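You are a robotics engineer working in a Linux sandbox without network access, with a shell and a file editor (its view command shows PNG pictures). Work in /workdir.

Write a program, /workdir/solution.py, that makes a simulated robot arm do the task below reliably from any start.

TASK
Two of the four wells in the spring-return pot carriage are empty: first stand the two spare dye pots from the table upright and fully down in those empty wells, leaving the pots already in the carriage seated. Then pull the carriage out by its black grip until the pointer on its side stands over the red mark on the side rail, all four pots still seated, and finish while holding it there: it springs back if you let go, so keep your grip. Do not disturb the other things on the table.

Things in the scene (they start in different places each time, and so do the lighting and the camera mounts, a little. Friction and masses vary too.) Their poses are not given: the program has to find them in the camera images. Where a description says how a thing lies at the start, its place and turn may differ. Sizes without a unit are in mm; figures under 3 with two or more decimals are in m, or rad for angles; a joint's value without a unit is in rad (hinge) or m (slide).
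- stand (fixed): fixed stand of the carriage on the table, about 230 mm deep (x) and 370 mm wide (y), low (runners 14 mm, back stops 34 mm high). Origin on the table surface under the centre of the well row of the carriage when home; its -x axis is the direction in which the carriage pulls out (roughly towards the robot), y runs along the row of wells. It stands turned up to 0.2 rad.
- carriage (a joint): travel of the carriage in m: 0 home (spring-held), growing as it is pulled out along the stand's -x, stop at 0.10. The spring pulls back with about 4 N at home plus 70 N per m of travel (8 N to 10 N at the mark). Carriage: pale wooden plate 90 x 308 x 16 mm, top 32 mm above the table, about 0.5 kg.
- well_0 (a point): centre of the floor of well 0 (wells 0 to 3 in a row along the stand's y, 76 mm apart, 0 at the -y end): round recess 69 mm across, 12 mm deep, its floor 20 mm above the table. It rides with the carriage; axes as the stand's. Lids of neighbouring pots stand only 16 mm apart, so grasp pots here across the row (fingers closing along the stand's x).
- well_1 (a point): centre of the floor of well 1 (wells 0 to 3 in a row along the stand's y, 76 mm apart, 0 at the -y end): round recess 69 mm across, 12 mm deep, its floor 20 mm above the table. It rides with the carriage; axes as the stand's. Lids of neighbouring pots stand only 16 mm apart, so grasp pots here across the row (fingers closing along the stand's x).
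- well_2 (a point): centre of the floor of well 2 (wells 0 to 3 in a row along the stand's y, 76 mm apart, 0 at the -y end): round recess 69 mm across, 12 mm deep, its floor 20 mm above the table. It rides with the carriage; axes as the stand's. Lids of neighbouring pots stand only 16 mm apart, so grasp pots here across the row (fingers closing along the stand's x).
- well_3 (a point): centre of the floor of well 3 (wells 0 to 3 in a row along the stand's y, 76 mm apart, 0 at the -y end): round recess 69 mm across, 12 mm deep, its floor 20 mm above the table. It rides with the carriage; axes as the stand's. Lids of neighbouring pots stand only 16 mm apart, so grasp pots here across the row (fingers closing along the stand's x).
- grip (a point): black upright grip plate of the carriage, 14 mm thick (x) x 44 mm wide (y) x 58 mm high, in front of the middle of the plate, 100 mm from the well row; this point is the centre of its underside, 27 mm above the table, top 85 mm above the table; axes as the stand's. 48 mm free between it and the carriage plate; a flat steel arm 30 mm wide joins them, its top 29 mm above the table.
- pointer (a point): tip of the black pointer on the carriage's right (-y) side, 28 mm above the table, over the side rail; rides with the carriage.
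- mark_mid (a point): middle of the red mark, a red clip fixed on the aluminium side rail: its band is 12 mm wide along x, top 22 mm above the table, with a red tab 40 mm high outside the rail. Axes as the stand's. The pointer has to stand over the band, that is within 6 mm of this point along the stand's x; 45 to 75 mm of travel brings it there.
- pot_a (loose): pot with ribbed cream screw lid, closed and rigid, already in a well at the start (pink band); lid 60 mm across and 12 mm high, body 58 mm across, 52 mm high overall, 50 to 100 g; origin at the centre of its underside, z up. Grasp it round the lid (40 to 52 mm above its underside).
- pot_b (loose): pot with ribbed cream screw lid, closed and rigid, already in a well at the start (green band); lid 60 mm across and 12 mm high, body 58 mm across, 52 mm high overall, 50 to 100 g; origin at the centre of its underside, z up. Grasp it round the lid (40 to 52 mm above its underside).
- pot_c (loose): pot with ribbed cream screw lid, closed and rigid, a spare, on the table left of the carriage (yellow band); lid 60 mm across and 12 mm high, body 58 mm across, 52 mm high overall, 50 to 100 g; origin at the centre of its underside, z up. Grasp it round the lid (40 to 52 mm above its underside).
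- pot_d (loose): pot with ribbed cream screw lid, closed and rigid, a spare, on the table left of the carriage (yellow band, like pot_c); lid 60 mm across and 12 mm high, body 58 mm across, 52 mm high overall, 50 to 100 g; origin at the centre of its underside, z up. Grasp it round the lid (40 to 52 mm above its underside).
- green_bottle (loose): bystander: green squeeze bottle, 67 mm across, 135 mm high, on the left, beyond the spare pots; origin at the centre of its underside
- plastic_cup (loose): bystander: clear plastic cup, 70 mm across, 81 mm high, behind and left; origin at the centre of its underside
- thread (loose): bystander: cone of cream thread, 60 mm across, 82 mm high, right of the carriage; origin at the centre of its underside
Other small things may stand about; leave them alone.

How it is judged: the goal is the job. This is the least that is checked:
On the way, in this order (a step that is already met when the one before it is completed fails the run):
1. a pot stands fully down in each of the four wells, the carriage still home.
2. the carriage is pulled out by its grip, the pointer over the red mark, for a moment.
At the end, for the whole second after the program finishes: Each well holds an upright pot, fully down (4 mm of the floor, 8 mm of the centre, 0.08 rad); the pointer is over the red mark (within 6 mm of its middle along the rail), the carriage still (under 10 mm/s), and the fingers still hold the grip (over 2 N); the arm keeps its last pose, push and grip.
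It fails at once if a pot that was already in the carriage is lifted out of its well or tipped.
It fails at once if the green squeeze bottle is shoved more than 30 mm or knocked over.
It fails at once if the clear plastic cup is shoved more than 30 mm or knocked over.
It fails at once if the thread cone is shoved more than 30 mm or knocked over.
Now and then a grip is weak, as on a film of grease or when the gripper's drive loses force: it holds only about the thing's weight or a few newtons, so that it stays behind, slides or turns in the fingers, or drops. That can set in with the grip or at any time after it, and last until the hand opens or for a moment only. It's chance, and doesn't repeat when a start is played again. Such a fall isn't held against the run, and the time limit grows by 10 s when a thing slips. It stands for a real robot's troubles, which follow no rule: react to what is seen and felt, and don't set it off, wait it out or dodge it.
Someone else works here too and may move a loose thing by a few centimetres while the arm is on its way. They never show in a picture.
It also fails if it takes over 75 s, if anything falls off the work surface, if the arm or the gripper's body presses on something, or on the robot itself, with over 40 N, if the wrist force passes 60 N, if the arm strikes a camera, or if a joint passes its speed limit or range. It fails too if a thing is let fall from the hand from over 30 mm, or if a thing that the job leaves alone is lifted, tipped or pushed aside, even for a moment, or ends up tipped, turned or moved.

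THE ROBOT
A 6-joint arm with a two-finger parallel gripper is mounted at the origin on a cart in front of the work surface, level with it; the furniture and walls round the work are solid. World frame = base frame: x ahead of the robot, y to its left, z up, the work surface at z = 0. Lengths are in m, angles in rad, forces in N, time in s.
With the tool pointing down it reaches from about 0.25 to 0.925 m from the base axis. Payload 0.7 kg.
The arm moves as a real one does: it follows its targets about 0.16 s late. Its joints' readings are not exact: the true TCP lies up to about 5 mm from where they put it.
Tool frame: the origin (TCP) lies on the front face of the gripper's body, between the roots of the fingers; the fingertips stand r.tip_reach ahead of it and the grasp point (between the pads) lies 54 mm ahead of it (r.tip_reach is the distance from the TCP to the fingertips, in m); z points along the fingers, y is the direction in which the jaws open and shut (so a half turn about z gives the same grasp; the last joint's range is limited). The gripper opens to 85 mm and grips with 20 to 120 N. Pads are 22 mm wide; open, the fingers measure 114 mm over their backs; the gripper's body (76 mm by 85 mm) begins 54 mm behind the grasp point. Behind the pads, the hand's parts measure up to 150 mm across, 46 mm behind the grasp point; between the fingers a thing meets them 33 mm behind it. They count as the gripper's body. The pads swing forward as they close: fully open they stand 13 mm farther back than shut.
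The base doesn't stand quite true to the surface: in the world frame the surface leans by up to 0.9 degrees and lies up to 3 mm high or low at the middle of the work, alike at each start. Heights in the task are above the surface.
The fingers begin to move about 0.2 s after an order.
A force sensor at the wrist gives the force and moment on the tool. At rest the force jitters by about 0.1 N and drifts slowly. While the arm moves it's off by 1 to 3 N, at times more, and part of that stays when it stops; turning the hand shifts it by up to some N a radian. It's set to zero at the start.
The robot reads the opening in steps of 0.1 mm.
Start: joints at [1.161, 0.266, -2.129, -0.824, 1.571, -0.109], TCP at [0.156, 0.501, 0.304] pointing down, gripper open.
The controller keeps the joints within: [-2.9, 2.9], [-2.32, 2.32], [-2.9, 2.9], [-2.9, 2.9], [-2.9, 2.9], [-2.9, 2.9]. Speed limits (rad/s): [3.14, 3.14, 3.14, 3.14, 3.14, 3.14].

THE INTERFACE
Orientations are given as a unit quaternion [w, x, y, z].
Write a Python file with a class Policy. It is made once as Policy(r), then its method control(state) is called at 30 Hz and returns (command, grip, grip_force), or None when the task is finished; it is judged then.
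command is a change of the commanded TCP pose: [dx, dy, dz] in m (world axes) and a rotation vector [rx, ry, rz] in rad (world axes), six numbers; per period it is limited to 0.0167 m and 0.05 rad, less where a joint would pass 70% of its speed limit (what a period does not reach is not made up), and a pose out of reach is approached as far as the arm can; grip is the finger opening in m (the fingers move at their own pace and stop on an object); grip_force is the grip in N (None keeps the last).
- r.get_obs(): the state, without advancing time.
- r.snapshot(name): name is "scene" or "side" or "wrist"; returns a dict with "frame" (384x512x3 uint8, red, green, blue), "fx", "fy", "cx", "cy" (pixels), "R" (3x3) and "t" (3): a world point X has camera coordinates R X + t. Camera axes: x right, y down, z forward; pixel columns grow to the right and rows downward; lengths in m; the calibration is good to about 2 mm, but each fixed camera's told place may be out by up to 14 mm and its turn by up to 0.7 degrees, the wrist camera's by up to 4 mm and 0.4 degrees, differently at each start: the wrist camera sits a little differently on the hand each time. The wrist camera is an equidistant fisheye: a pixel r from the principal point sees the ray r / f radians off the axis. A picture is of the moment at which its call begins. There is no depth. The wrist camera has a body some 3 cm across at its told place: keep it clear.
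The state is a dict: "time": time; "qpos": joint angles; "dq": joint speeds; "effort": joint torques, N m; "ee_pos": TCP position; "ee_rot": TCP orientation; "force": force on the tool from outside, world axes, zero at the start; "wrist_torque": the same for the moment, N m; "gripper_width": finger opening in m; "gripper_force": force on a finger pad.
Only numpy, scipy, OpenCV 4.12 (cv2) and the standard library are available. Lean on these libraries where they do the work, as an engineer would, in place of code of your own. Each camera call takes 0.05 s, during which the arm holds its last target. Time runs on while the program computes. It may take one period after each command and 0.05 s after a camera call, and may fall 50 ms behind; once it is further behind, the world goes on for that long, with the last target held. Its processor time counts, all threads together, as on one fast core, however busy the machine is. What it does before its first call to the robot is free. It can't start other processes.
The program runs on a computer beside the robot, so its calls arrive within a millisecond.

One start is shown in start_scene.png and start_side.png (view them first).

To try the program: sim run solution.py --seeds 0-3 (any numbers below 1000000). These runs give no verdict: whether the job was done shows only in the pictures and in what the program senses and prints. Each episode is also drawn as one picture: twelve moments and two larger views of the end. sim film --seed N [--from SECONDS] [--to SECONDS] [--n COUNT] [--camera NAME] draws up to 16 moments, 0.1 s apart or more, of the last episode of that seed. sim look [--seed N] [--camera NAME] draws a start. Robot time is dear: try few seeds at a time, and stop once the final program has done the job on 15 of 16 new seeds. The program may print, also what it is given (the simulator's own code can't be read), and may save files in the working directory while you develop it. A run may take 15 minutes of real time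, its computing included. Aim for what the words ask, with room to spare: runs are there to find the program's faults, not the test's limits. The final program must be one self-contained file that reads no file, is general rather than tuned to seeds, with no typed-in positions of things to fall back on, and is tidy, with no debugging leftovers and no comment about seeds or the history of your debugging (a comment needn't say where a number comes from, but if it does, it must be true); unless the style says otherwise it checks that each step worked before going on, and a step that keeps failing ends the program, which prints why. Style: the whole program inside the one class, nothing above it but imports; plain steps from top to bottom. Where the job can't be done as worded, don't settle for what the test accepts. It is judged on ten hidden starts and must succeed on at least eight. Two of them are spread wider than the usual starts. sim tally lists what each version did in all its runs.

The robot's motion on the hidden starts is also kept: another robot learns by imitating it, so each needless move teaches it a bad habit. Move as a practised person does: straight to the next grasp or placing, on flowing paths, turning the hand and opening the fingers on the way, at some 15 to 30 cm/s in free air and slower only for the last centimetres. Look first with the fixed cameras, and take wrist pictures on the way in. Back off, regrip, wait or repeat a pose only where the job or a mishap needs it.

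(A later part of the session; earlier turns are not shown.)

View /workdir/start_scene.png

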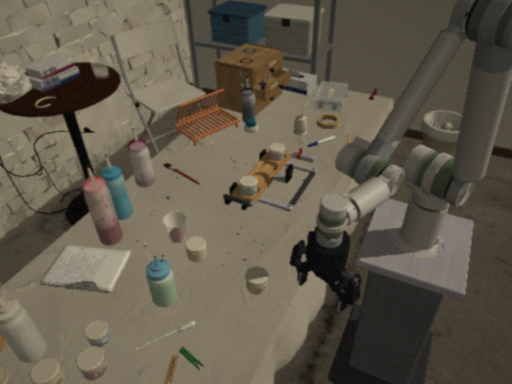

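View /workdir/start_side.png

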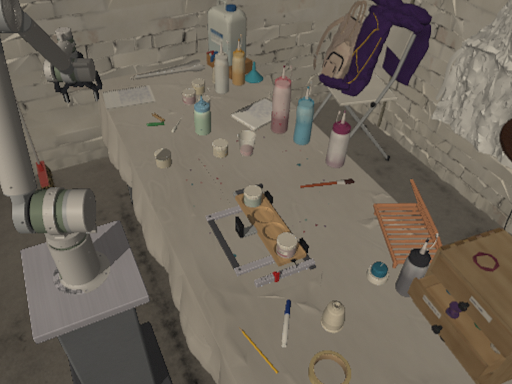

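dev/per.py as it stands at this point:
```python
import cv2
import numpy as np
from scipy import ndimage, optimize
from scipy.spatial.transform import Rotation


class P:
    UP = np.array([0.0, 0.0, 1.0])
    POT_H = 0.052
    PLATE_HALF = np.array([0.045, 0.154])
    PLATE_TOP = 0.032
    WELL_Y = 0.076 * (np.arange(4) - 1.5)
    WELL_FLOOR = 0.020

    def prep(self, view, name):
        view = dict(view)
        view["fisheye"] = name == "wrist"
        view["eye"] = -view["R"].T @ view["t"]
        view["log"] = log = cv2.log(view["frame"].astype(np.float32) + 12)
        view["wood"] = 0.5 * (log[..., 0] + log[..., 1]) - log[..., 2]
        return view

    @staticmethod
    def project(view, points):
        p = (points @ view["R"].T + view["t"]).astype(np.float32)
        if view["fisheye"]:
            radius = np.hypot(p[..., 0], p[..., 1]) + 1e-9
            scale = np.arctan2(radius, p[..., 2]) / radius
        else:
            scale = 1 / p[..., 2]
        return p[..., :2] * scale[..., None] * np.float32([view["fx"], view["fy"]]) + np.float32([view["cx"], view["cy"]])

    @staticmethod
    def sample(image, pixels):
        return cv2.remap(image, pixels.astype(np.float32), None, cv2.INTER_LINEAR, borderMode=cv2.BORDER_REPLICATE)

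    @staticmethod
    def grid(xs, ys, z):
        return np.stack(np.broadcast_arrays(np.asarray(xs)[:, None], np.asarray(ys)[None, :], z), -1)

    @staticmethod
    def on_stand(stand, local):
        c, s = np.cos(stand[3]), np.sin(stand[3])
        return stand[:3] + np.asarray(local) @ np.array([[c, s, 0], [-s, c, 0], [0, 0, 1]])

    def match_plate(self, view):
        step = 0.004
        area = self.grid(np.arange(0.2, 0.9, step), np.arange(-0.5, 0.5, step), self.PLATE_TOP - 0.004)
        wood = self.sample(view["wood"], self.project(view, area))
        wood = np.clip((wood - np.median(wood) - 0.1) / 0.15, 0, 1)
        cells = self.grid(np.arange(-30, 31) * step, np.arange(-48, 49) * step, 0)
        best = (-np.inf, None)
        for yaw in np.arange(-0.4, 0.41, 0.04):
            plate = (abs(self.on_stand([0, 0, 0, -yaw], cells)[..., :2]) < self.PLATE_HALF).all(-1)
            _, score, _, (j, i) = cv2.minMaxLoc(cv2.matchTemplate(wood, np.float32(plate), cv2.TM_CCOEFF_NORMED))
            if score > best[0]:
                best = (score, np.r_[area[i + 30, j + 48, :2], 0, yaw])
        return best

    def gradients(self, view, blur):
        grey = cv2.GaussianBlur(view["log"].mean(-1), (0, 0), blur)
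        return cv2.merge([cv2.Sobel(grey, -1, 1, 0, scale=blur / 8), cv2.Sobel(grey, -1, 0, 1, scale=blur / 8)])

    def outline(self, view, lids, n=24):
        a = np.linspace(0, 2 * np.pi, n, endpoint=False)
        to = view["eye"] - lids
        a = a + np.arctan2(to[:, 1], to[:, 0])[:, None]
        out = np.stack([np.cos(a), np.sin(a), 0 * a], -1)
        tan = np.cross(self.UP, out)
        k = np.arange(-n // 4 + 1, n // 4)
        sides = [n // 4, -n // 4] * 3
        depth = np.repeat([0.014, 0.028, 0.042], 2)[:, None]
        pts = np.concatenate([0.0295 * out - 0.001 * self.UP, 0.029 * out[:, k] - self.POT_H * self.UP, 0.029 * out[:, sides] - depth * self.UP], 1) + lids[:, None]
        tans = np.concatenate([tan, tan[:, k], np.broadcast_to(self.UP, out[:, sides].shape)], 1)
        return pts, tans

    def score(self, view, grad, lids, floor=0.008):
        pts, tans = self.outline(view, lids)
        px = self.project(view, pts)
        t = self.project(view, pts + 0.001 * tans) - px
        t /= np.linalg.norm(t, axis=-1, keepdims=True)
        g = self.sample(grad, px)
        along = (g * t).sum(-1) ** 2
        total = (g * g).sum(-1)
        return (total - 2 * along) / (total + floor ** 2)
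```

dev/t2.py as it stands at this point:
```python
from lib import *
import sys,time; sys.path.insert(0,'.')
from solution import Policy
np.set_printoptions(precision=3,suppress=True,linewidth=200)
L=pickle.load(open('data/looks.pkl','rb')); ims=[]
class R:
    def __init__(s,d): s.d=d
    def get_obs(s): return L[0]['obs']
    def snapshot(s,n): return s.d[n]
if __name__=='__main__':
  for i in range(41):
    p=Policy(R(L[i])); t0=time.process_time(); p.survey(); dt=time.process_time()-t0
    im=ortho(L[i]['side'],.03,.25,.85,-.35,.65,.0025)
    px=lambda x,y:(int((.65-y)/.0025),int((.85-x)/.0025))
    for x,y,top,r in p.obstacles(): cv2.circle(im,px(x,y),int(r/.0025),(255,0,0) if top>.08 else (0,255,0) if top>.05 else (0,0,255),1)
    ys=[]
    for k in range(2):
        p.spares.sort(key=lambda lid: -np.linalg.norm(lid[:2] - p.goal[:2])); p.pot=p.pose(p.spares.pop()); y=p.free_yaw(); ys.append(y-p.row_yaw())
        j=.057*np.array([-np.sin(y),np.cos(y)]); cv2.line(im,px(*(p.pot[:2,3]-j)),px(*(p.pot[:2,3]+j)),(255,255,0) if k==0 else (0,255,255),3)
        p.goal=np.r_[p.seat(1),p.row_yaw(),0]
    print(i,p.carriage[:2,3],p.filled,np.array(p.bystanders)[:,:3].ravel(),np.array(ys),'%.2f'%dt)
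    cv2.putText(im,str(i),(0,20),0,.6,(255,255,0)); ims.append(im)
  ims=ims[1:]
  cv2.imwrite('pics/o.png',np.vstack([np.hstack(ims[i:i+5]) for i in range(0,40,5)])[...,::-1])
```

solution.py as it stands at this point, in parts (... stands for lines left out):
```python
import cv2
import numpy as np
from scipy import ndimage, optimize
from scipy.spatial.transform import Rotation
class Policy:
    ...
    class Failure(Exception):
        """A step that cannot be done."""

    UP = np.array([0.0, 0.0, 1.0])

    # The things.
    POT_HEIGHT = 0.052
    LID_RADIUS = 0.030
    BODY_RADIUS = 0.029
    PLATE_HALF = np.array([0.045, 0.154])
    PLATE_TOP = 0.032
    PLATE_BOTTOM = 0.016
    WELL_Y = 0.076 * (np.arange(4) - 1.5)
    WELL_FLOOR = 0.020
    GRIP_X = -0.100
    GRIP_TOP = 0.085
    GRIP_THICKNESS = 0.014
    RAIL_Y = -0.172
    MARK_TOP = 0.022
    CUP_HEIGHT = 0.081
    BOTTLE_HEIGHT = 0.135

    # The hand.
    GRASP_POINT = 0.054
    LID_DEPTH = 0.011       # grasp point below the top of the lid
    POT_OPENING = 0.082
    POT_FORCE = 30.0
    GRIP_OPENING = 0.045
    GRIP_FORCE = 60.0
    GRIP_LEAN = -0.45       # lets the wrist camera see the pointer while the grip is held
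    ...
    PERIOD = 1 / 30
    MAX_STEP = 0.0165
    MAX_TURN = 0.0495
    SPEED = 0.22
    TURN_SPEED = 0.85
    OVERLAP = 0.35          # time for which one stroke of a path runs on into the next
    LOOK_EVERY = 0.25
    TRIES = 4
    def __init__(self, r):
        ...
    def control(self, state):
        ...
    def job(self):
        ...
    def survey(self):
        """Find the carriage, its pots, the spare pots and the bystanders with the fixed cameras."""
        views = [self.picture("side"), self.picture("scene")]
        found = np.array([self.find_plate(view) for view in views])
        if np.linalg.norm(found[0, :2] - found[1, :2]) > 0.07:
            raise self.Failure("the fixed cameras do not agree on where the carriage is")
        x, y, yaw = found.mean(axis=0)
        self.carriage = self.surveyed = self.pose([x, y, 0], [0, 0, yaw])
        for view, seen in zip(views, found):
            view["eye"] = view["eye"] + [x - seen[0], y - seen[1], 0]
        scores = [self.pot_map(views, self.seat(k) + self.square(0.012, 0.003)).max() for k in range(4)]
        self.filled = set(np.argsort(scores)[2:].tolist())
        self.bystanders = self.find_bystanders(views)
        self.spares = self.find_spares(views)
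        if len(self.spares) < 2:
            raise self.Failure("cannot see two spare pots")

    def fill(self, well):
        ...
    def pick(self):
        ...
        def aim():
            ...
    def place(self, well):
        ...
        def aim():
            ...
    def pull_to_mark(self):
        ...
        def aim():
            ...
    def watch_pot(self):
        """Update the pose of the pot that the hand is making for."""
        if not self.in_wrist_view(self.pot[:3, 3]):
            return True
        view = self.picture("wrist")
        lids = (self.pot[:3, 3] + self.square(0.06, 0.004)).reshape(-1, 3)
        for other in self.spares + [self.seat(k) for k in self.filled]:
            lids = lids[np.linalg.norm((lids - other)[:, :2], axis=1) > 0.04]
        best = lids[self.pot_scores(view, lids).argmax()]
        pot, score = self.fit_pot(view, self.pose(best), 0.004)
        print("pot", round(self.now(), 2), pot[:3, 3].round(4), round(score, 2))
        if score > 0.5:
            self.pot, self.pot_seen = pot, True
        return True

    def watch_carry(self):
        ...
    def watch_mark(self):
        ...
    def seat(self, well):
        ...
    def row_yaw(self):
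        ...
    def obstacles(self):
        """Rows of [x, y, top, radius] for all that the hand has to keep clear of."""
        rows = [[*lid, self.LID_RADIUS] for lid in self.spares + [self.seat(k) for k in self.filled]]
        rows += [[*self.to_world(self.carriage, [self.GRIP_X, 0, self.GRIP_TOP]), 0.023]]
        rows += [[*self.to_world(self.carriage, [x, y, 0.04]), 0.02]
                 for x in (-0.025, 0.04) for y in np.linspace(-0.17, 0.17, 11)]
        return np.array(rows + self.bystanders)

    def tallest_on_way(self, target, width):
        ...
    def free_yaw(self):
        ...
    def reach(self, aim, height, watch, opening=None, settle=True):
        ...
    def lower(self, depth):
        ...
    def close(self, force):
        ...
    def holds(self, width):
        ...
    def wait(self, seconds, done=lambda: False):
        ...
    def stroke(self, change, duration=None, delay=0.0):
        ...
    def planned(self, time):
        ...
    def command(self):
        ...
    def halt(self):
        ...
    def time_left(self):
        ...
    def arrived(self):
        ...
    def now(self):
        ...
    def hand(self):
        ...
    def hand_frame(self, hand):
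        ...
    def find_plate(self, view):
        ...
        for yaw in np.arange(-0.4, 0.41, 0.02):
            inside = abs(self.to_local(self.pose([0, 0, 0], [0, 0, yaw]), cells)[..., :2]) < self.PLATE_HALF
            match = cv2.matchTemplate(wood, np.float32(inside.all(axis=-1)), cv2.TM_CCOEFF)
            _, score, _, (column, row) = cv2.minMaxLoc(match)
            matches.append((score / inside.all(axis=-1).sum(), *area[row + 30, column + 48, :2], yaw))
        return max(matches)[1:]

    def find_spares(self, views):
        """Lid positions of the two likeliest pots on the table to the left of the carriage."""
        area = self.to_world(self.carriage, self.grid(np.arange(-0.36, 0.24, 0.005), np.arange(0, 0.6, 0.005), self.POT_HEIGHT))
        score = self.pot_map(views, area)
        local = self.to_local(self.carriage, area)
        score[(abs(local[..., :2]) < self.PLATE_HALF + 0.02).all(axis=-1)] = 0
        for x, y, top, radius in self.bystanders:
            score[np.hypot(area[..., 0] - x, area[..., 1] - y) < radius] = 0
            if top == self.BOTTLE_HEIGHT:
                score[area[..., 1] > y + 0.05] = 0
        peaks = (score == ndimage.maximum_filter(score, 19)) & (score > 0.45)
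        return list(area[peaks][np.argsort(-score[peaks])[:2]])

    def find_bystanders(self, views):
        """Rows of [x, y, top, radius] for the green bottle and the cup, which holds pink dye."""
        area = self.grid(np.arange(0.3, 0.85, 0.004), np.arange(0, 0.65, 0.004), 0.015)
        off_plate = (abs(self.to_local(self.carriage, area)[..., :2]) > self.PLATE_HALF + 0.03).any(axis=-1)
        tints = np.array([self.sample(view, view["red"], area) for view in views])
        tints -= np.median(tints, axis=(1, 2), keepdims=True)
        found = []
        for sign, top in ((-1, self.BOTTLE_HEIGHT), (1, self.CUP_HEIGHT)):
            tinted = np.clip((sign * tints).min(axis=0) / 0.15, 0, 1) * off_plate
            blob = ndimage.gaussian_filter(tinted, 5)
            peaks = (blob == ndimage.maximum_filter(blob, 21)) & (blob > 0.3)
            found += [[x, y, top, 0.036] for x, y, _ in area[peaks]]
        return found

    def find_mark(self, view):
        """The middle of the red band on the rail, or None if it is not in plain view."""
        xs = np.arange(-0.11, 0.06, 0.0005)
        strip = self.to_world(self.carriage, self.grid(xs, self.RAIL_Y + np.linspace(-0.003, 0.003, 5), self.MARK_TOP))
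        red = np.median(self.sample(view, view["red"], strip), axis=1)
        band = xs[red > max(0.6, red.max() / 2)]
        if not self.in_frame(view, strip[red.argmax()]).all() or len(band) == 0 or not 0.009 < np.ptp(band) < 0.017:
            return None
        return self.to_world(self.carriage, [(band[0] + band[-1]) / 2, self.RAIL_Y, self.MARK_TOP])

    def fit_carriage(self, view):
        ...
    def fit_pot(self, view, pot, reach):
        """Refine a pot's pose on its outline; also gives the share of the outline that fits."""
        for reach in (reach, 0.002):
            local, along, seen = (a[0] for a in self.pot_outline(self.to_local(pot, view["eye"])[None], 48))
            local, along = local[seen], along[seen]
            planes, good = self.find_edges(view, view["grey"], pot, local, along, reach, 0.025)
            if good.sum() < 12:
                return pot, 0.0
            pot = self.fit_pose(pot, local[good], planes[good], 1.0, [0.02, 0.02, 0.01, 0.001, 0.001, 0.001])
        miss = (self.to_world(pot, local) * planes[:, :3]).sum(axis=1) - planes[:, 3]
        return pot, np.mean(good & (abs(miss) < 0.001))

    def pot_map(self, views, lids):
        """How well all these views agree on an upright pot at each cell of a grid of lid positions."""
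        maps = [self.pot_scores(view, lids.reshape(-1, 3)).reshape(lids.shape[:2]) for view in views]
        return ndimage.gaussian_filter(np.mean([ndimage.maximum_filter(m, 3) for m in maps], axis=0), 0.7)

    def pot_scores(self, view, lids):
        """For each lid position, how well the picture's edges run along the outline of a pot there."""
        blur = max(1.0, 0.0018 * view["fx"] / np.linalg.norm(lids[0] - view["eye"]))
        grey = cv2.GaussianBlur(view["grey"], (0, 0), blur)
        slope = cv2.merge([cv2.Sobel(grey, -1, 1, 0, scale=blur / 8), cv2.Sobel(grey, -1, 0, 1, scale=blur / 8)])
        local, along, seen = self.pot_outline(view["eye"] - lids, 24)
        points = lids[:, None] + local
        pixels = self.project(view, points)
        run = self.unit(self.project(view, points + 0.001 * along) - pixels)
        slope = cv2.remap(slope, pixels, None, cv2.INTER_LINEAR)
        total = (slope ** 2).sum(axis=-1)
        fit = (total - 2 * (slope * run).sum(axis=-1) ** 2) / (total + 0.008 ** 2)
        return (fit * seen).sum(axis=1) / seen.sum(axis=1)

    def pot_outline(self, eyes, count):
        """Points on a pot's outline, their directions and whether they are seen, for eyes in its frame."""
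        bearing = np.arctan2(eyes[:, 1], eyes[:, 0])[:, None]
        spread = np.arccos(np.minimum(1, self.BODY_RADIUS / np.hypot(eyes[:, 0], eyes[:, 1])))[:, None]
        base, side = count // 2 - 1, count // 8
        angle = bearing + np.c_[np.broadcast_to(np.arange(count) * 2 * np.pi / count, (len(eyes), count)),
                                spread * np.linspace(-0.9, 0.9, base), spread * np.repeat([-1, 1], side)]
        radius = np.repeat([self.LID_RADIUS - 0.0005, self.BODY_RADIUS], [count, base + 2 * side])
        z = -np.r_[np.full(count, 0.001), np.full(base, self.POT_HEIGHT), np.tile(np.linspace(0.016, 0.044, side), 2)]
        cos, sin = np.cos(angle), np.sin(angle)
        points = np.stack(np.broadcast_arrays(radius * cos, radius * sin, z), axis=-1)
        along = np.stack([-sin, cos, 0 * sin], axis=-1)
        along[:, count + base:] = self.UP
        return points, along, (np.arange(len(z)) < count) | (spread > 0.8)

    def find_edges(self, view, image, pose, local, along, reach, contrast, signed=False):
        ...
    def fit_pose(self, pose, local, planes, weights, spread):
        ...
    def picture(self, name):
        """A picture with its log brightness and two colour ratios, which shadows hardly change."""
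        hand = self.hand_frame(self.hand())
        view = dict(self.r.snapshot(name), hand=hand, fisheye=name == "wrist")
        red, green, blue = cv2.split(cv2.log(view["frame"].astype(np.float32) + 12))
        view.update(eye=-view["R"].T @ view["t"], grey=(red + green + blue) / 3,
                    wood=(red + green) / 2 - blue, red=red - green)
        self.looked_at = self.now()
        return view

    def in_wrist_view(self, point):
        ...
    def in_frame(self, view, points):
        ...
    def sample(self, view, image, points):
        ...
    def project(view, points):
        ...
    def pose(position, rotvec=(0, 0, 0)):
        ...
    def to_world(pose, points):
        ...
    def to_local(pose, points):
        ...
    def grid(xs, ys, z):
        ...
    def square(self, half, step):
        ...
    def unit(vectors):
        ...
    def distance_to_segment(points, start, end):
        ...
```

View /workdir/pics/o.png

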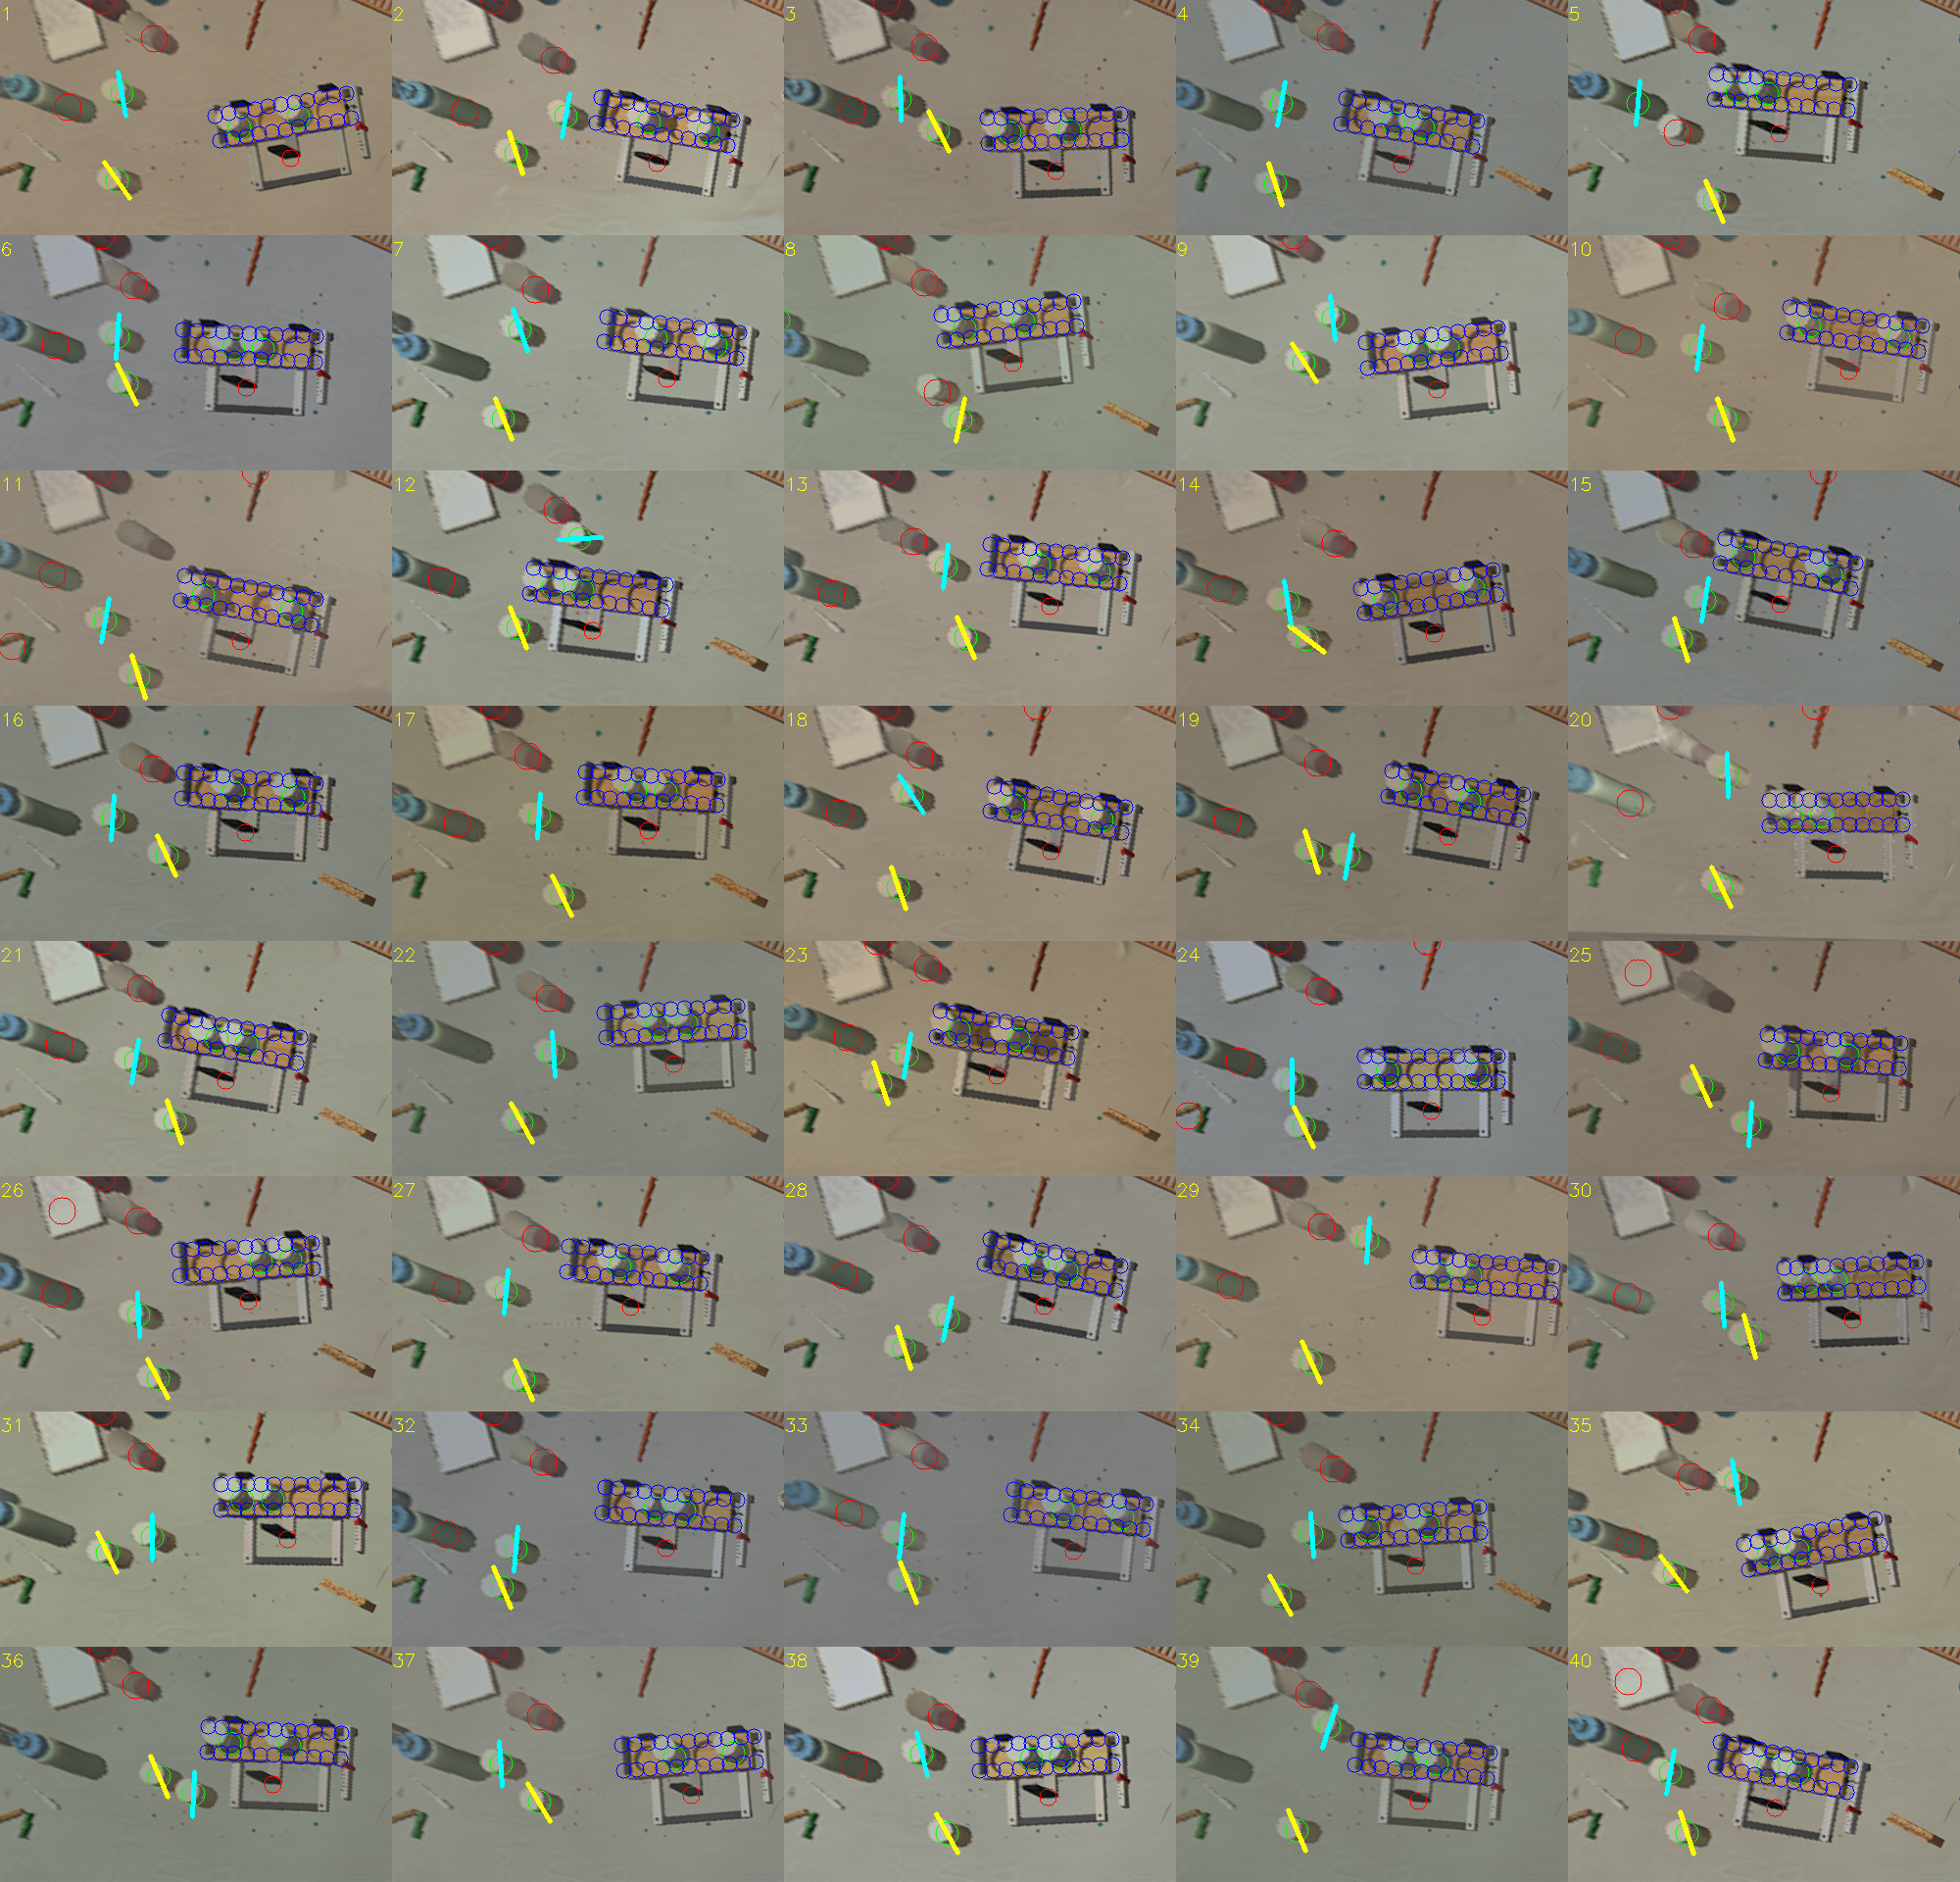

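```bash
cd /workdir; python3 - <<'E'
s=open('solution.py').read()
a=s.index('    def find_spares'); b=s.index('    def find_mark')
s=s[:a]+'''    def find_spares(self, views):
        """Lid positions of the two likeliest pots on the table between the carriage and the bottle."""
        local = self.grid(np.arange(-0.36, 0.24, 0.005), np.arange(0, 0.6, 0.005), self.POT_HEIGHT)
        area = self.to_world(self.carriage, local)
        score = self.shape_map(views, area, self.POT)
        score[(abs(local[..., :2]) < self.PLATE_HALF + 0.02).all(axis=-1)] = 0
        score[area[..., 1] > self.bottle[1] + 0.05] = 0
        for x, y, _ in (self.bottle, self.cup):
            score[np.hypot(area[..., 0] - x, area[..., 1] - y) < 0.04] = 0
        peaks = (score == ndimage.maximum_filter(score, 19)) & (score > 0.45)
        return list(area[peaks][np.argsort(-score[peaks])[:2]])

    def find_bystanders(self, views):
        """Tops of the bottle, known by its blue cap, and of the cup, known by its shape and pink dye."""
        area = self.grid(np.arange(0.35, 0.81, 0.006), np.arange(0.05, 0.65, 0.006), 0)

        def tint(weights, height):
            plans = np.array([self.sample(view, view["log"], area + height * self.UP) @ weights for view in views])
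            plans = np.clip((plans - np.median(plans, axis=(1, 2), keepdims=True)) / 0.15, 0, 1)
            return ndimage.gaussian_filter(plans, (0, 3, 3))

        bottle = tint([-0.5, 0, 0.5], self.BOTTLE_HEIGHT - 0.025).min(axis=0)
        cup = tint([0.5, -1, 0.5], 0.015).mean(axis=0) + self.shape_map(views, area + self.CUP[2] * self.UP, self.CUP)
        self.dbg = bottle.max(), cup.max()
        spots = area.reshape(-1, 3)
        return spots[bottle.argmax()] + self.BOTTLE_HEIGHT * self.UP, spots[cup.argmax()] + self.CUP[2] * self.UP

'''+s[b:]
s=s.replace('''    CUP_HEIGHT = 0.081
''','''    POT = (0.0295, 0.029, 0.052)    # radius at the top, radius at the foot, height
    CUP = (0.035, 0.025, 0.081)
''')
s=s.replace('self.bystanders = self.find_bystanders','self.bottle, self.cup = self.find_bystanders')
s=s.replace('return np.array(rows + self.bystanders)','return np.array(rows + [[*self.bottle, 0.036], [*self.cup, 0.038]])')
s=s.replace('self.pot_map(views, self.seat(k) + self.square(0.012, 0.003))','self.shape_map(views, self.seat(k) + self.square(0.012, 0.003), self.POT)')
s=s.replace('def pot_map(self, views, lids)','def shape_map(self, views, lids, shape)').replace('self.pot_scores(view, lids.reshape(-1, 3))','self.shape_scores(view, lids.reshape(-1, 3), shape)')
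s=s.replace('self.pot_scores(view, lids)','self.shape_scores(view, lids, self.POT)').replace('def pot_scores(self, view, lids)','def shape_scores(self, view, lids, shape)')
s=s.replace('self.pot_outline(view["eye"] - lids, 24)','self.outline(view["eye"] - lids, shape, 24)').replace('self.pot_outline(self.to_local(pot, view["eye"])[None], 48)','self.outline(self.to_local(pot, view["eye"])[None], self.POT, 48)')
s=s.replace('def pot_outline(self, eyes, count)','def outline(self, eyes, shape, count)')
s=s.replace('''        bearing = np.arctan2(eyes''','''        top, foot, height = shape
        bearing = np.arctan2(eyes''').replace('self.BODY_RADIUS / np.hypot','top / np.hypot')
s=s.replace('''        radius = np.repeat([self.LID_RADIUS - 0.0005, self.BODY_RADIUS], [count, base + 2 * side])
        z = -np.r_[np.full(count, 0.001), np.full(base, self.POT_HEIGHT), np.tile(np.linspace(0.016, 0.044, side), 2)]
''','''        down = np.r_[np.full(count, 0.02), np.ones(base), np.tile(np.linspace(0.3, 0.85, side), 2)]
        radius, z = top + (foot - top) * down, -height * down
''').replace("    BODY_RADIUS = 0.029\n","")
s=s.replace('''        red, green, blue = cv2.split(cv2.log(view["frame"].astype(np.float32) + 12))
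        view.update(eye=-view["R"].T @ view["t"], grey''','''        log = cv2.log(view["frame"].astype(np.float32) + 12)
        red, green, blue = cv2.split(log)
        view.update(eye=-view["R"].T @ view["t"], log=log, grey''')
open('solution.py','w').write(s)
E
sed -i 's/np.array(p.bystanders)\[:,:3\].ravel()/p.bottle[:2],p.cup[:2],np.array(p.dbg)/' dev/t2.py; python3 dev/t2.py
```

View /workdir/pics/o.png

```text
0 [ 0.54 -0.09] {1, 2} [0.59 0.47] [0.704 0.308] [0.83  1.189] [0.5 0. ] 0.38
1 [ 0.544 -0.074] {1, 3} [0.578 0.47 ] [0.752 0.254] [0.837 1.358] [0.45 0.  ] 0.32
2 [ 0.532 -0.044] {0, 2} [0.566 0.464] [0.698 0.236] [0.845 1.268] [0.5 0. ] 0.32
3 [ 0.514 -0.04 ] {1, 3} [0.572 0.476] [0.728 0.29 ] [0.839 1.274] [0.45 0.  ] 0.32
4 [0.53  0.056] {1, 2} [0.566 0.506] [0.752 0.254] [0.77  1.282] [0.5 0. ] 0.33
5 [0.608 0.104] {2, 3} [0.59 0.47] [0.752 0.308] [0.768 1.438] [0.5 0. ] 0.36
6 [0.56  0.016] {1, 2} [0.572 0.506] [0.722 0.308] [0.81  1.248] [0.5 0. ] 0.33
7 [ 0.582 -0.062] {0, 2} [0.524 0.47 ] [0.716 0.284] [0.769 1.371] [0.5  0.45] 0.34
8 [0.624 0.076] {1, 3} [0.53  0.506] [0.728 0.296] [0.758 1.348] [-0.15  0.  ] 0.33
9 [ 0.556 -0.006] {1, 2} [0.566 0.5  ] [0.806 0.332] [0.799 0.601] [0.45 0.  ] 0.33
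10 [ 0.602 -0.08 ] {0, 3} [0.584 0.5  ] [0.668 0.242] [0.806 1.139] [0.5 0. ] 0.33
11 [0.512 0.018] {0, 3} [0.584 0.512] [0.656 0.26 ] [0.813 1.103] [0.5 0. ] 0.35
12 [0.54  0.126] {2, 3} [0.572 0.524] [0.746 0.224] [0.806 1.415] [ 0.5 -0.3] 0.32
13 [ 0.604 -0.04 ] {0, 2} [0.542 0.524] [0.668 0.32 ] [0.832 1.315] [0.5 0. ] 0.32
14 [0.534 0.004] {0, 3} [0.554 0.536] [0.668 0.248] [0.838 1.162] [0.8 0. ] 0.32
15 [0.606 0.09 ] {0, 3} [0.572 0.494] [0.662 0.326] [0.72  1.147] [0.5  0.05] 0.32
16 [0.626 0.016] {0, 2} [0.566 0.518] [0.692 0.26 ] [0.786 1.443] [0.5 0. ] 0.32
17 [ 0.632 -0.01 ] {1, 2} [0.548 0.482] [0.716 0.302] [0.823 1.389] [0.5 0. ] 0.32
18 [ 0.578 -0.048] {0, 3} [0.584 0.512] [0.728 0.302] [0.807 1.303] [0.5 0.7] 0.34
19 [ 0.614 -0.062] {1, 3} [0.56  0.518] [0.704 0.284] [0.834 1.31 ] [0.5 0. ] 0.32
20 [ 0.57  -0.034] {2, 3} [0.596 0.5  ] [0.71  0.308] [0.827 0.791] [ 0.45 -0.3 ] 0.32
21 [0.592 0.058] {1, 2} [0.59 0.5 ] [0.728 0.29 ] [0.819 1.413] [0.5 0. ] 0.33
22 [ 0.636 -0.064] {1, 2} [0.584 0.47 ] [0.704 0.248] [0.774 1.352] [0.45 0.  ] 0.33
23 [0.604 0.09 ] {1, 3} [0.608 0.488] [0.782 0.278] [0.841 1.078] [0.5 0. ] 0.32
24 [ 0.516 -0.002] {0, 3} [0.548 0.494] [0.728 0.284] [0.719 1.224] [0.45 0.  ] 0.31
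25 [ 0.56  -0.026] {1, 3} [0.584 0.536] [0.704 0.278] [0.832 0.962] [0.5 0. ] 0.35
26 [0.63  0.022] {0, 1} [0.554 0.506] [0.74  0.296] [0.836 1.351] [0.45 0.  ] 0.31
27 [0.616 0.032] {0, 2} [0.572 0.512] [0.698 0.284] [0.808 1.445] [0.5 0. ] 0.31
28 [ 0.616 -0.034] {1, 2} [0.602 0.494] [0.692 0.314] [0.834 1.36 ] [0.5 0. ] 0.32
29 [ 0.592 -0.138] {2, 3} [0.572 0.512] [0.722 0.278] [0.827 1.253] [0.5 0. ] 0.31
30 [ 0.584 -0.072] {2, 3} [0.548 0.5  ] [0.698 0.26 ] [0.839 1.19 ] [0.2 0. ] 0.32
31 [ 0.624 -0.084] {2, 3} [0.554 0.524] [0.74 0.29] [0.811 1.426] [0.45 0.  ] 0.32
32 [ 0.6   -0.058] {1, 2} [0.542 0.512] [0.722 0.266] [0.793 1.31 ] [0.5 0. ] 0.35
33 [ 0.592 -0.1  ] {0, 2} [0.596 0.482] [0.74 0.29] [0.791 1.09 ] [0.5 0. ] 0.32
34 [0.556 0.044] {1, 3} [0.548 0.494] [0.704 0.248] [0.776 1.435] [0.45 0.  ] 0.32
35 [0.504 0.026] {2, 3} [0.512 0.488] [0.686 0.332] [0.818 1.346] [0.45 0.  ] 0.32
36 [ 0.598 -0.05 ] {1, 3} [0.56  0.452] [0.752 0.302] [0.77  1.433] [0.45 0.  ] 0.32
37 [ 0.57  -0.108] {0, 2} [0.554 0.47 ] [0.674 0.272] [0.792 1.357] [0.45 0.  ] 0.32
38 [ 0.566 -0.018] {1, 2} [0.548 0.47 ] [0.674 0.248] [0.813 1.478] [0.45 0.25] 0.32
39 [0.556 0.022] {1, 2} [0.548 0.53 ] [0.728 0.308] [0.792 1.386] [ 0.5 -0.3] 0.35
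40 [0.536 0.102] {1, 2} [0.596 0.476] [0.692 0.29 ] [0.842 1.425] [0.5 0. ] 0.32
```

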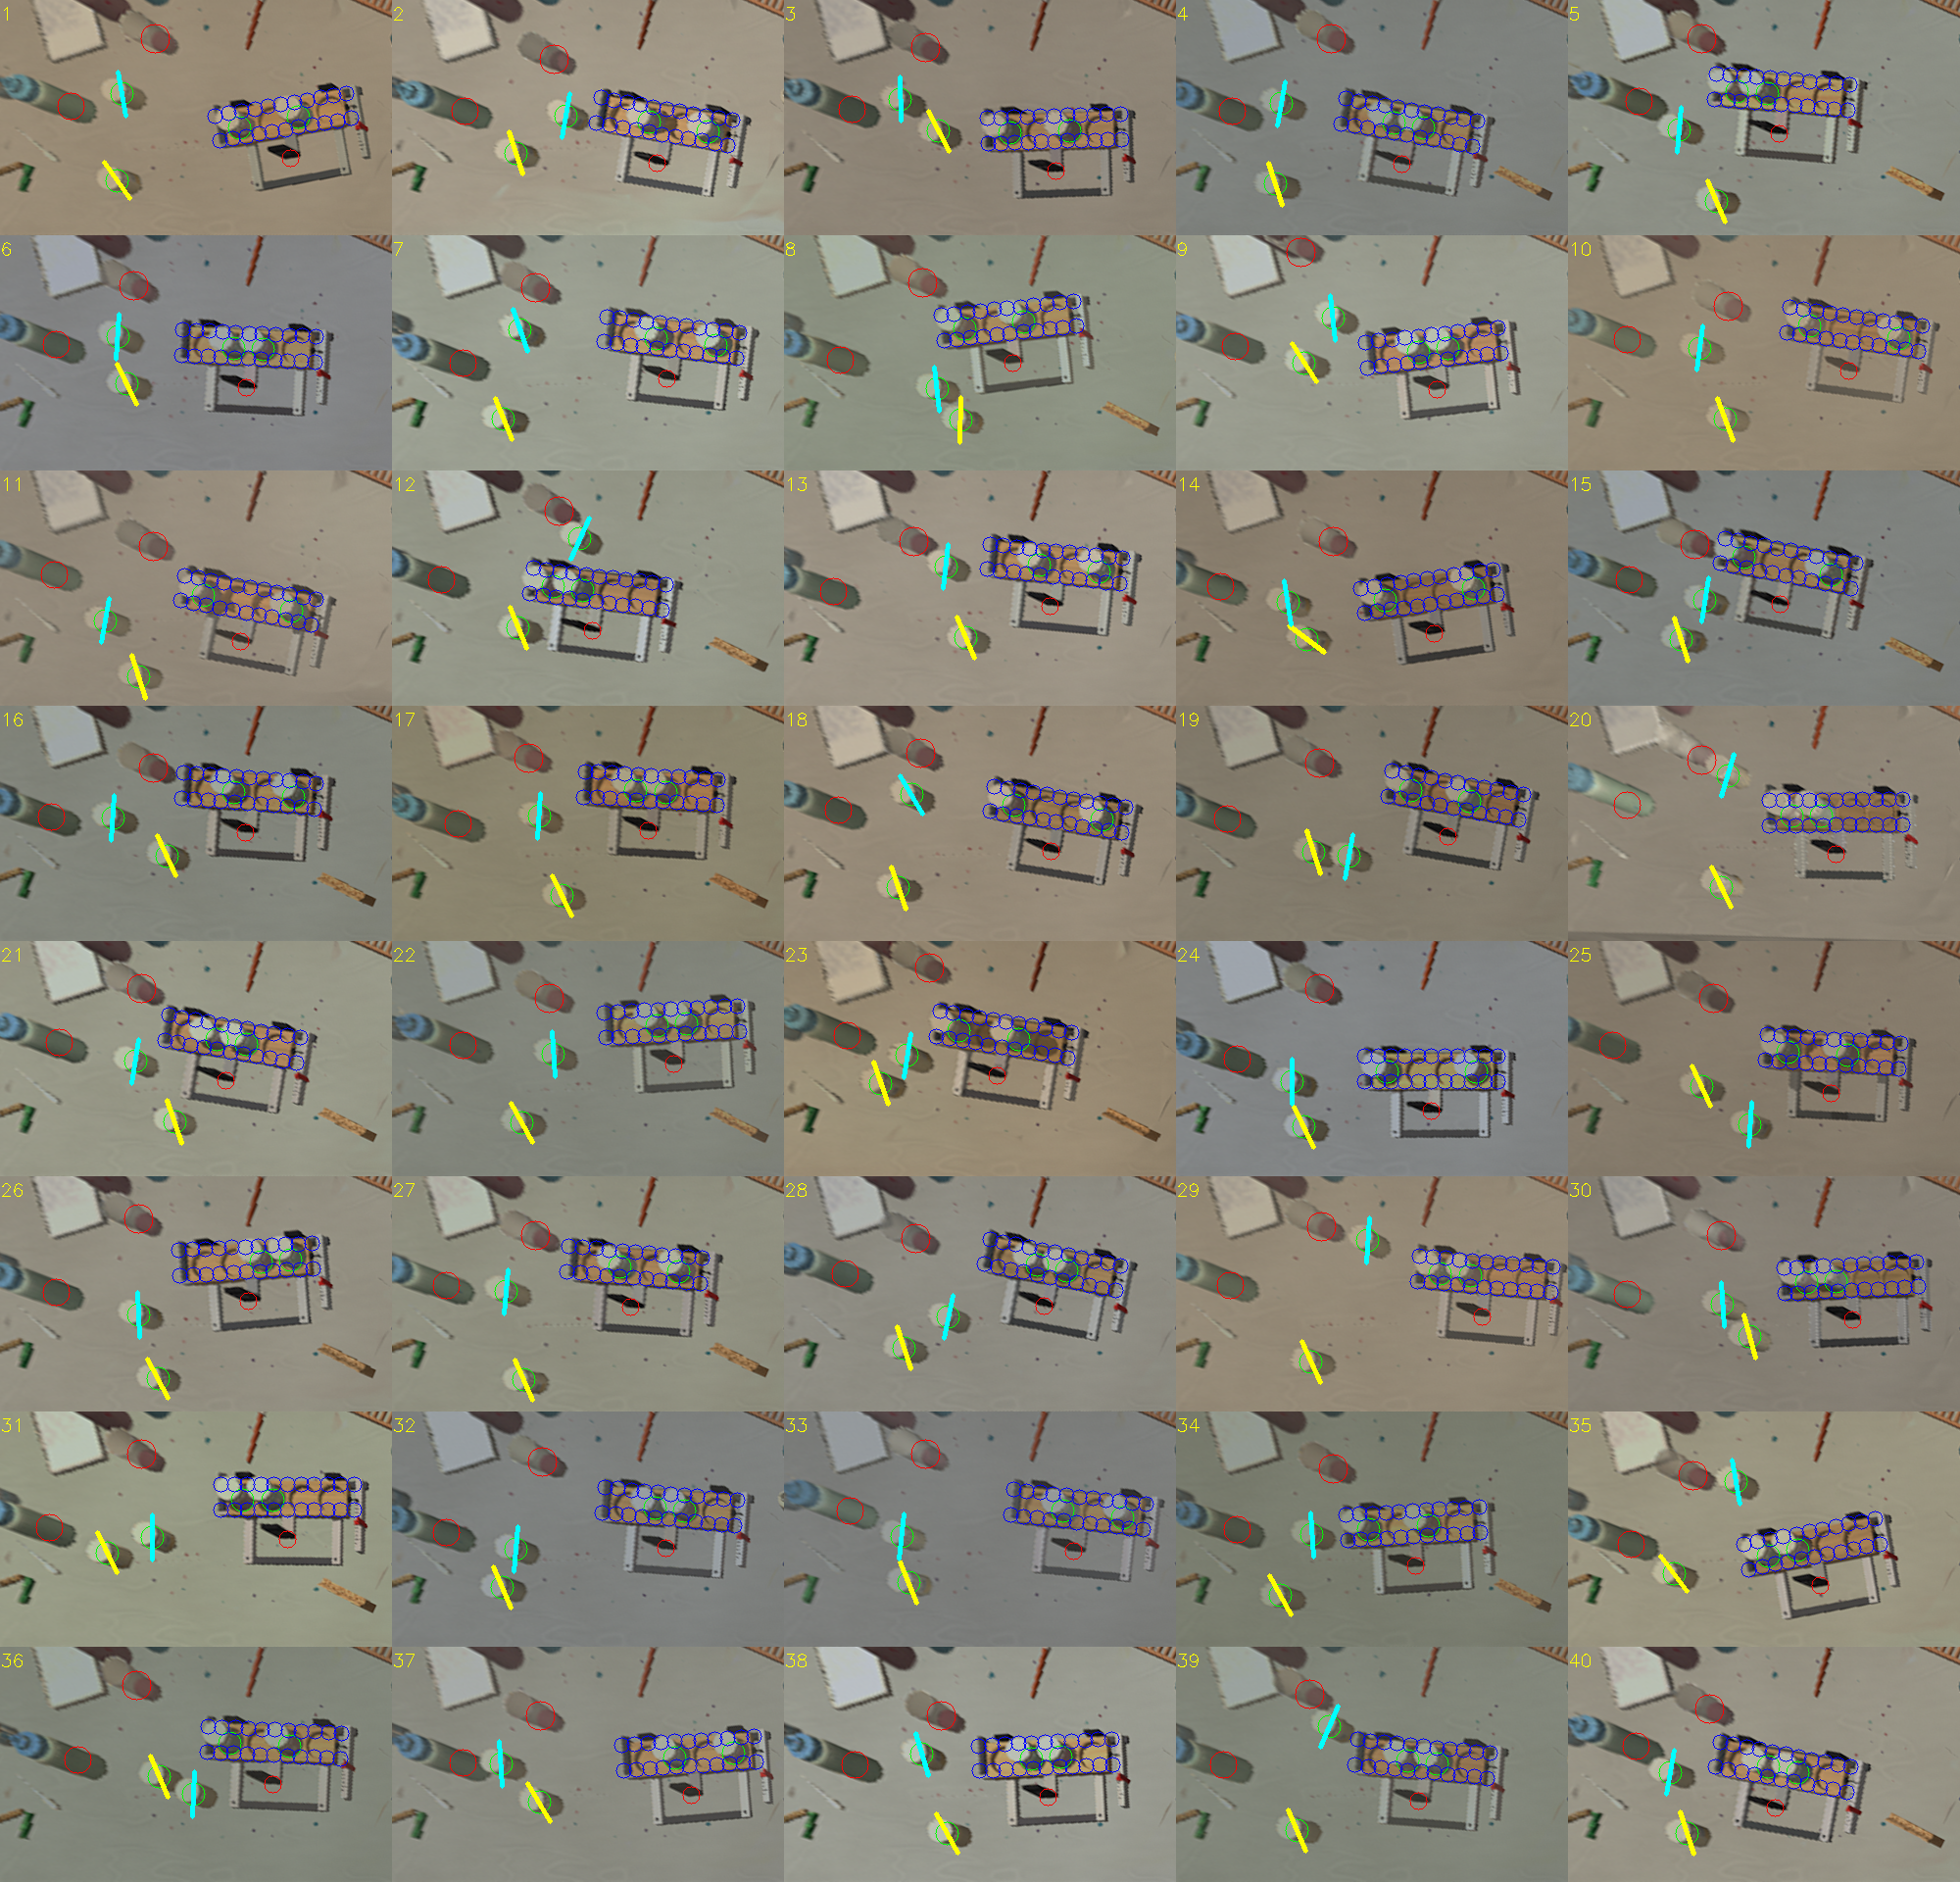

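```bash
cd /workdir; python3 - <<'E'
s=open('solution.py').read()
s=s.replace('''        cup = tint([0.5, -1, 0.5], 0.015).mean(axis=0) + self.shape_map(views, area + self.CUP[2] * self.UP, self.CUP)
        self.dbg = bottle.max(), cup.max()
''','''        cup = tint([0.5, -1, 0.5], 0.015).mean(axis=0) * self.shape_map(views, area + self.CUP[2] * self.UP, self.CUP)
''').replace('np.arange(0.35, 0.81, 0.006)','np.arange(0.35, 0.83, 0.006)')
open('solution.py','w').write(s)
E
sed -i 's/,np.array(p.dbg)//' dev/t2.py; python3 dev/t2.py | awk '{print}' | sed -n '10p;12p;21p;24p;26p'
cat > dev/tail.py <<'E'


import pickle as _pk, time as _tm
_Base = Policy
class _Tap:
    def __init__(s, r): s._r = r; s.pics = []; s.tip_reach = r.tip_reach
    def get_obs(s): return s._r.get_obs()
    def snapshot(s, n):
        o = s._r.get_obs(); c = s._r.snapshot(n); s.pics.append(dict(c, obs=o, name=n)); return c
class Policy(_Base):
    def __init__(s, r):
        s._log = []; super().__init__(_Tap(r))
    def picture(s, name):
        v = super().picture(name)
        s.r.pics[-1]['est'] = {k: (getattr(s, k).copy() if isinstance(getattr(s, k, None), np.ndarray) else None) for k in ('carriage', 'pot', 'held', 'mark')}
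        return v
    def control(s, st):
        try:
            out = super().control(st)
        except Exception:
            import traceback; print(traceback.format_exc()); out = None
        s._log.append((st, s.sent_position.copy(), s.opening, s.goal.copy()))
        if out is None:
            for n in ('wrist', 'side'): s.picture(n)
            _pk.dump((s._log, s.r.pics), open('/workdir/data/run_%d.pkl' % (_tm.time() * 10 % 1e8), 'wb'))
        return out
E
cat > dev/go.sh <<'E'
#!/bin/bash
# usage: go.sh seeds [extra tail]
cd /workdir; cat solution.py $2 dev/tail.py > dev/logged.py
for s in $1; do sim run dev/logged.py --seeds $s; f=$(ls -t data/run_*.pkl 2>/dev/null | head -1); [ -n "$f" ] && mv $f data/s$s.pkl; done
E
chmod +x dev/go.sh; time dev/go.sh 0
```

```text
9 [ 0.556 -0.006] {1, 2} [0.566 0.5  ] [0.824 0.338] [0.45 0.  ] 0.33
11 [0.512 0.018] {0, 3} [0.584 0.512] [0.656 0.26 ] [0.5 0. ] 0.32
20 [ 0.57  -0.034] {2, 3} [0.596 0.5  ] [0.71  0.308] [ 0.45 -0.3 ] 0.33
23 [0.604 0.09 ] {1, 3} [0.608 0.488] [0.782 0.278] [0.5 0. ] 0.33
25 [ 0.56  -0.026] {1, 3} [0.584 0.536] [0.704 0.284] [0.5 0. ] 0.33
seed 0: ran (16.17 s, 0.44 s of it while the program computed)
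  peaks (forces smoothed over 0.04 s; joint_speed as a share of its limit): {'wrist_N': 16.16, 'joint_speed': 0.31}
  printed:
    pot 2.12 [0.3755 0.186  0.0411] 0.8
    pot 2.44 [0.3744 0.1889 0.04  ] 0.92
    pot 2.76 [0.373  0.1934 0.0423] 0.96
    pot 3.08 [0.3734 0.1944 0.0482] 0.98
    pot 3.39 [0.3741 0.1949 0.0491] 0.94
    pot 3.71 [0.3743 0.1955 0.0491] 0.94
    carry 4.39 [ 0.1  1.3 -9.1] 0.86 [ 0.54 -0.09  0.  ] -1.791
    carry 4.71 [ 0.2  1.4 -9.2] 0.93 [ 0.54 -0.09  0.  ] -1.791
    carry 5.03 [ 0.2  1.3 -9.1] 0.92 [ 0.54 -0.09  0.  ] -1.791
    carry 5.34 [ 0.1  1.3 -8.9] 0.89 [ 0.54 -0.09  0.  ] -1.791
    carry 5.66 [ 0.1  1.3 -8.9] 0.89 [ 0.5496 -0.086   0.001 ] -1.797
    carry 5.97 [ 0.4  1.3 -9.1] 0.9 [ 0.5746 -0.0714  0.0007] -1.761
    carry 6.29 [ 0.5  1.2 -9.4] 0.89 [ 0.5709 -0.0668  0.0139] -1.726
    carry 6.61 [ 0.6  1.3 -9.5] 0.8 [ 0.5714 -0.0671  0.0118] -1.748
    carry 6.92 [ 0.4  1.3 -9.4] 0.9 [ 0.5703 -0.0695  0.0148] -1.736
    touch True 0.035384361914582316
    seated [-0.47774793 -8.92241524 23.07174717] 0.4819277108433735
    pot 9.06 [0.5297 0.1944 0.0463] 1.0
    pot 9.38 [0.5299 0.1926 0.0473] 0.98
    pot 9.69 [0.5299 0.1918 0.0489] 0.96
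    carry 10.34 [ 1.6  1.3 -9.2] 0.92 [ 0.5714 -0.0655  0.0119] -1.734
    carry 10.66 [ 1.5  1.6 -9. ] 0.89 [ 0.5705 -0.0652  0.0119] -1.726
    carry 10.97 [ 1.5  1.6 -8.9] 0.84 [ 0.5709 -0.0652  0.0149] -1.733
    carry 11.29 [ 1.6  1.6 -8.9] 0.84 [ 0.5749 -0.0672  0.0062] -1.754
    carry 11.61 [ 1.9  1.3 -9.4] 0.93 [ 0.5723 -0.0672  0.0034] -1.8
    carry 11.93 [ 2.1  1.3 -9.4] 0.9 [ 0.569  -0.0663  0.0021] -1.847
    touch True 0.006925295061287071
    seated [2.83146625 0.41016956 6.96492328] 0.8192771084337349
    mark 13.16 None [ 0.5682 -0.0659  0.0021] -1.861
    mark 13.47 None [ 0.5677 -0.0657  0.003 ] -1.864
    mark 13.79 None [ 0.5681 -0.0631 -0.0014] -1.886
    mark 14.11 None [ 5.70e-01 -6.29e-02  3.00e-04] -1.867
    Traceback (most recent call last):
      File "/workdir/dev/logged.py", line 595, in control
        out = super().control(st)
      File "/workdir/dev/logged.py", line 72, in control
        next(self.steps)
        ~~~~^^^^^^^^^^^^
      File "/workdir/dev/logged.py", line 86, in job
        yield from self.pull_to_mark()
      File "/workdir/dev/logged.py", line 167, in pull_to_mark
        error = self.to_local(self.carriage, self.mark)[0]
                ~~~~~~~~~~~~~^^^^^^^^^^^^^^^^^^^^^^^^^^
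      File "/workdir/dev/logged.py", line 558, in to_local
        return (points - pose[:3, 3]) @ pose[:3, :3]
                ~~~~~~~^~~~~~~~~~~~~
    TypeError: unsupported operand type(s) for -: 'NoneType' and 'float'
seed 0 drawn, picture: /workdir/pics/film_3_0.png
1 run

real	0m27.761s
user	0m0.026s
sys	0m0.014s
```

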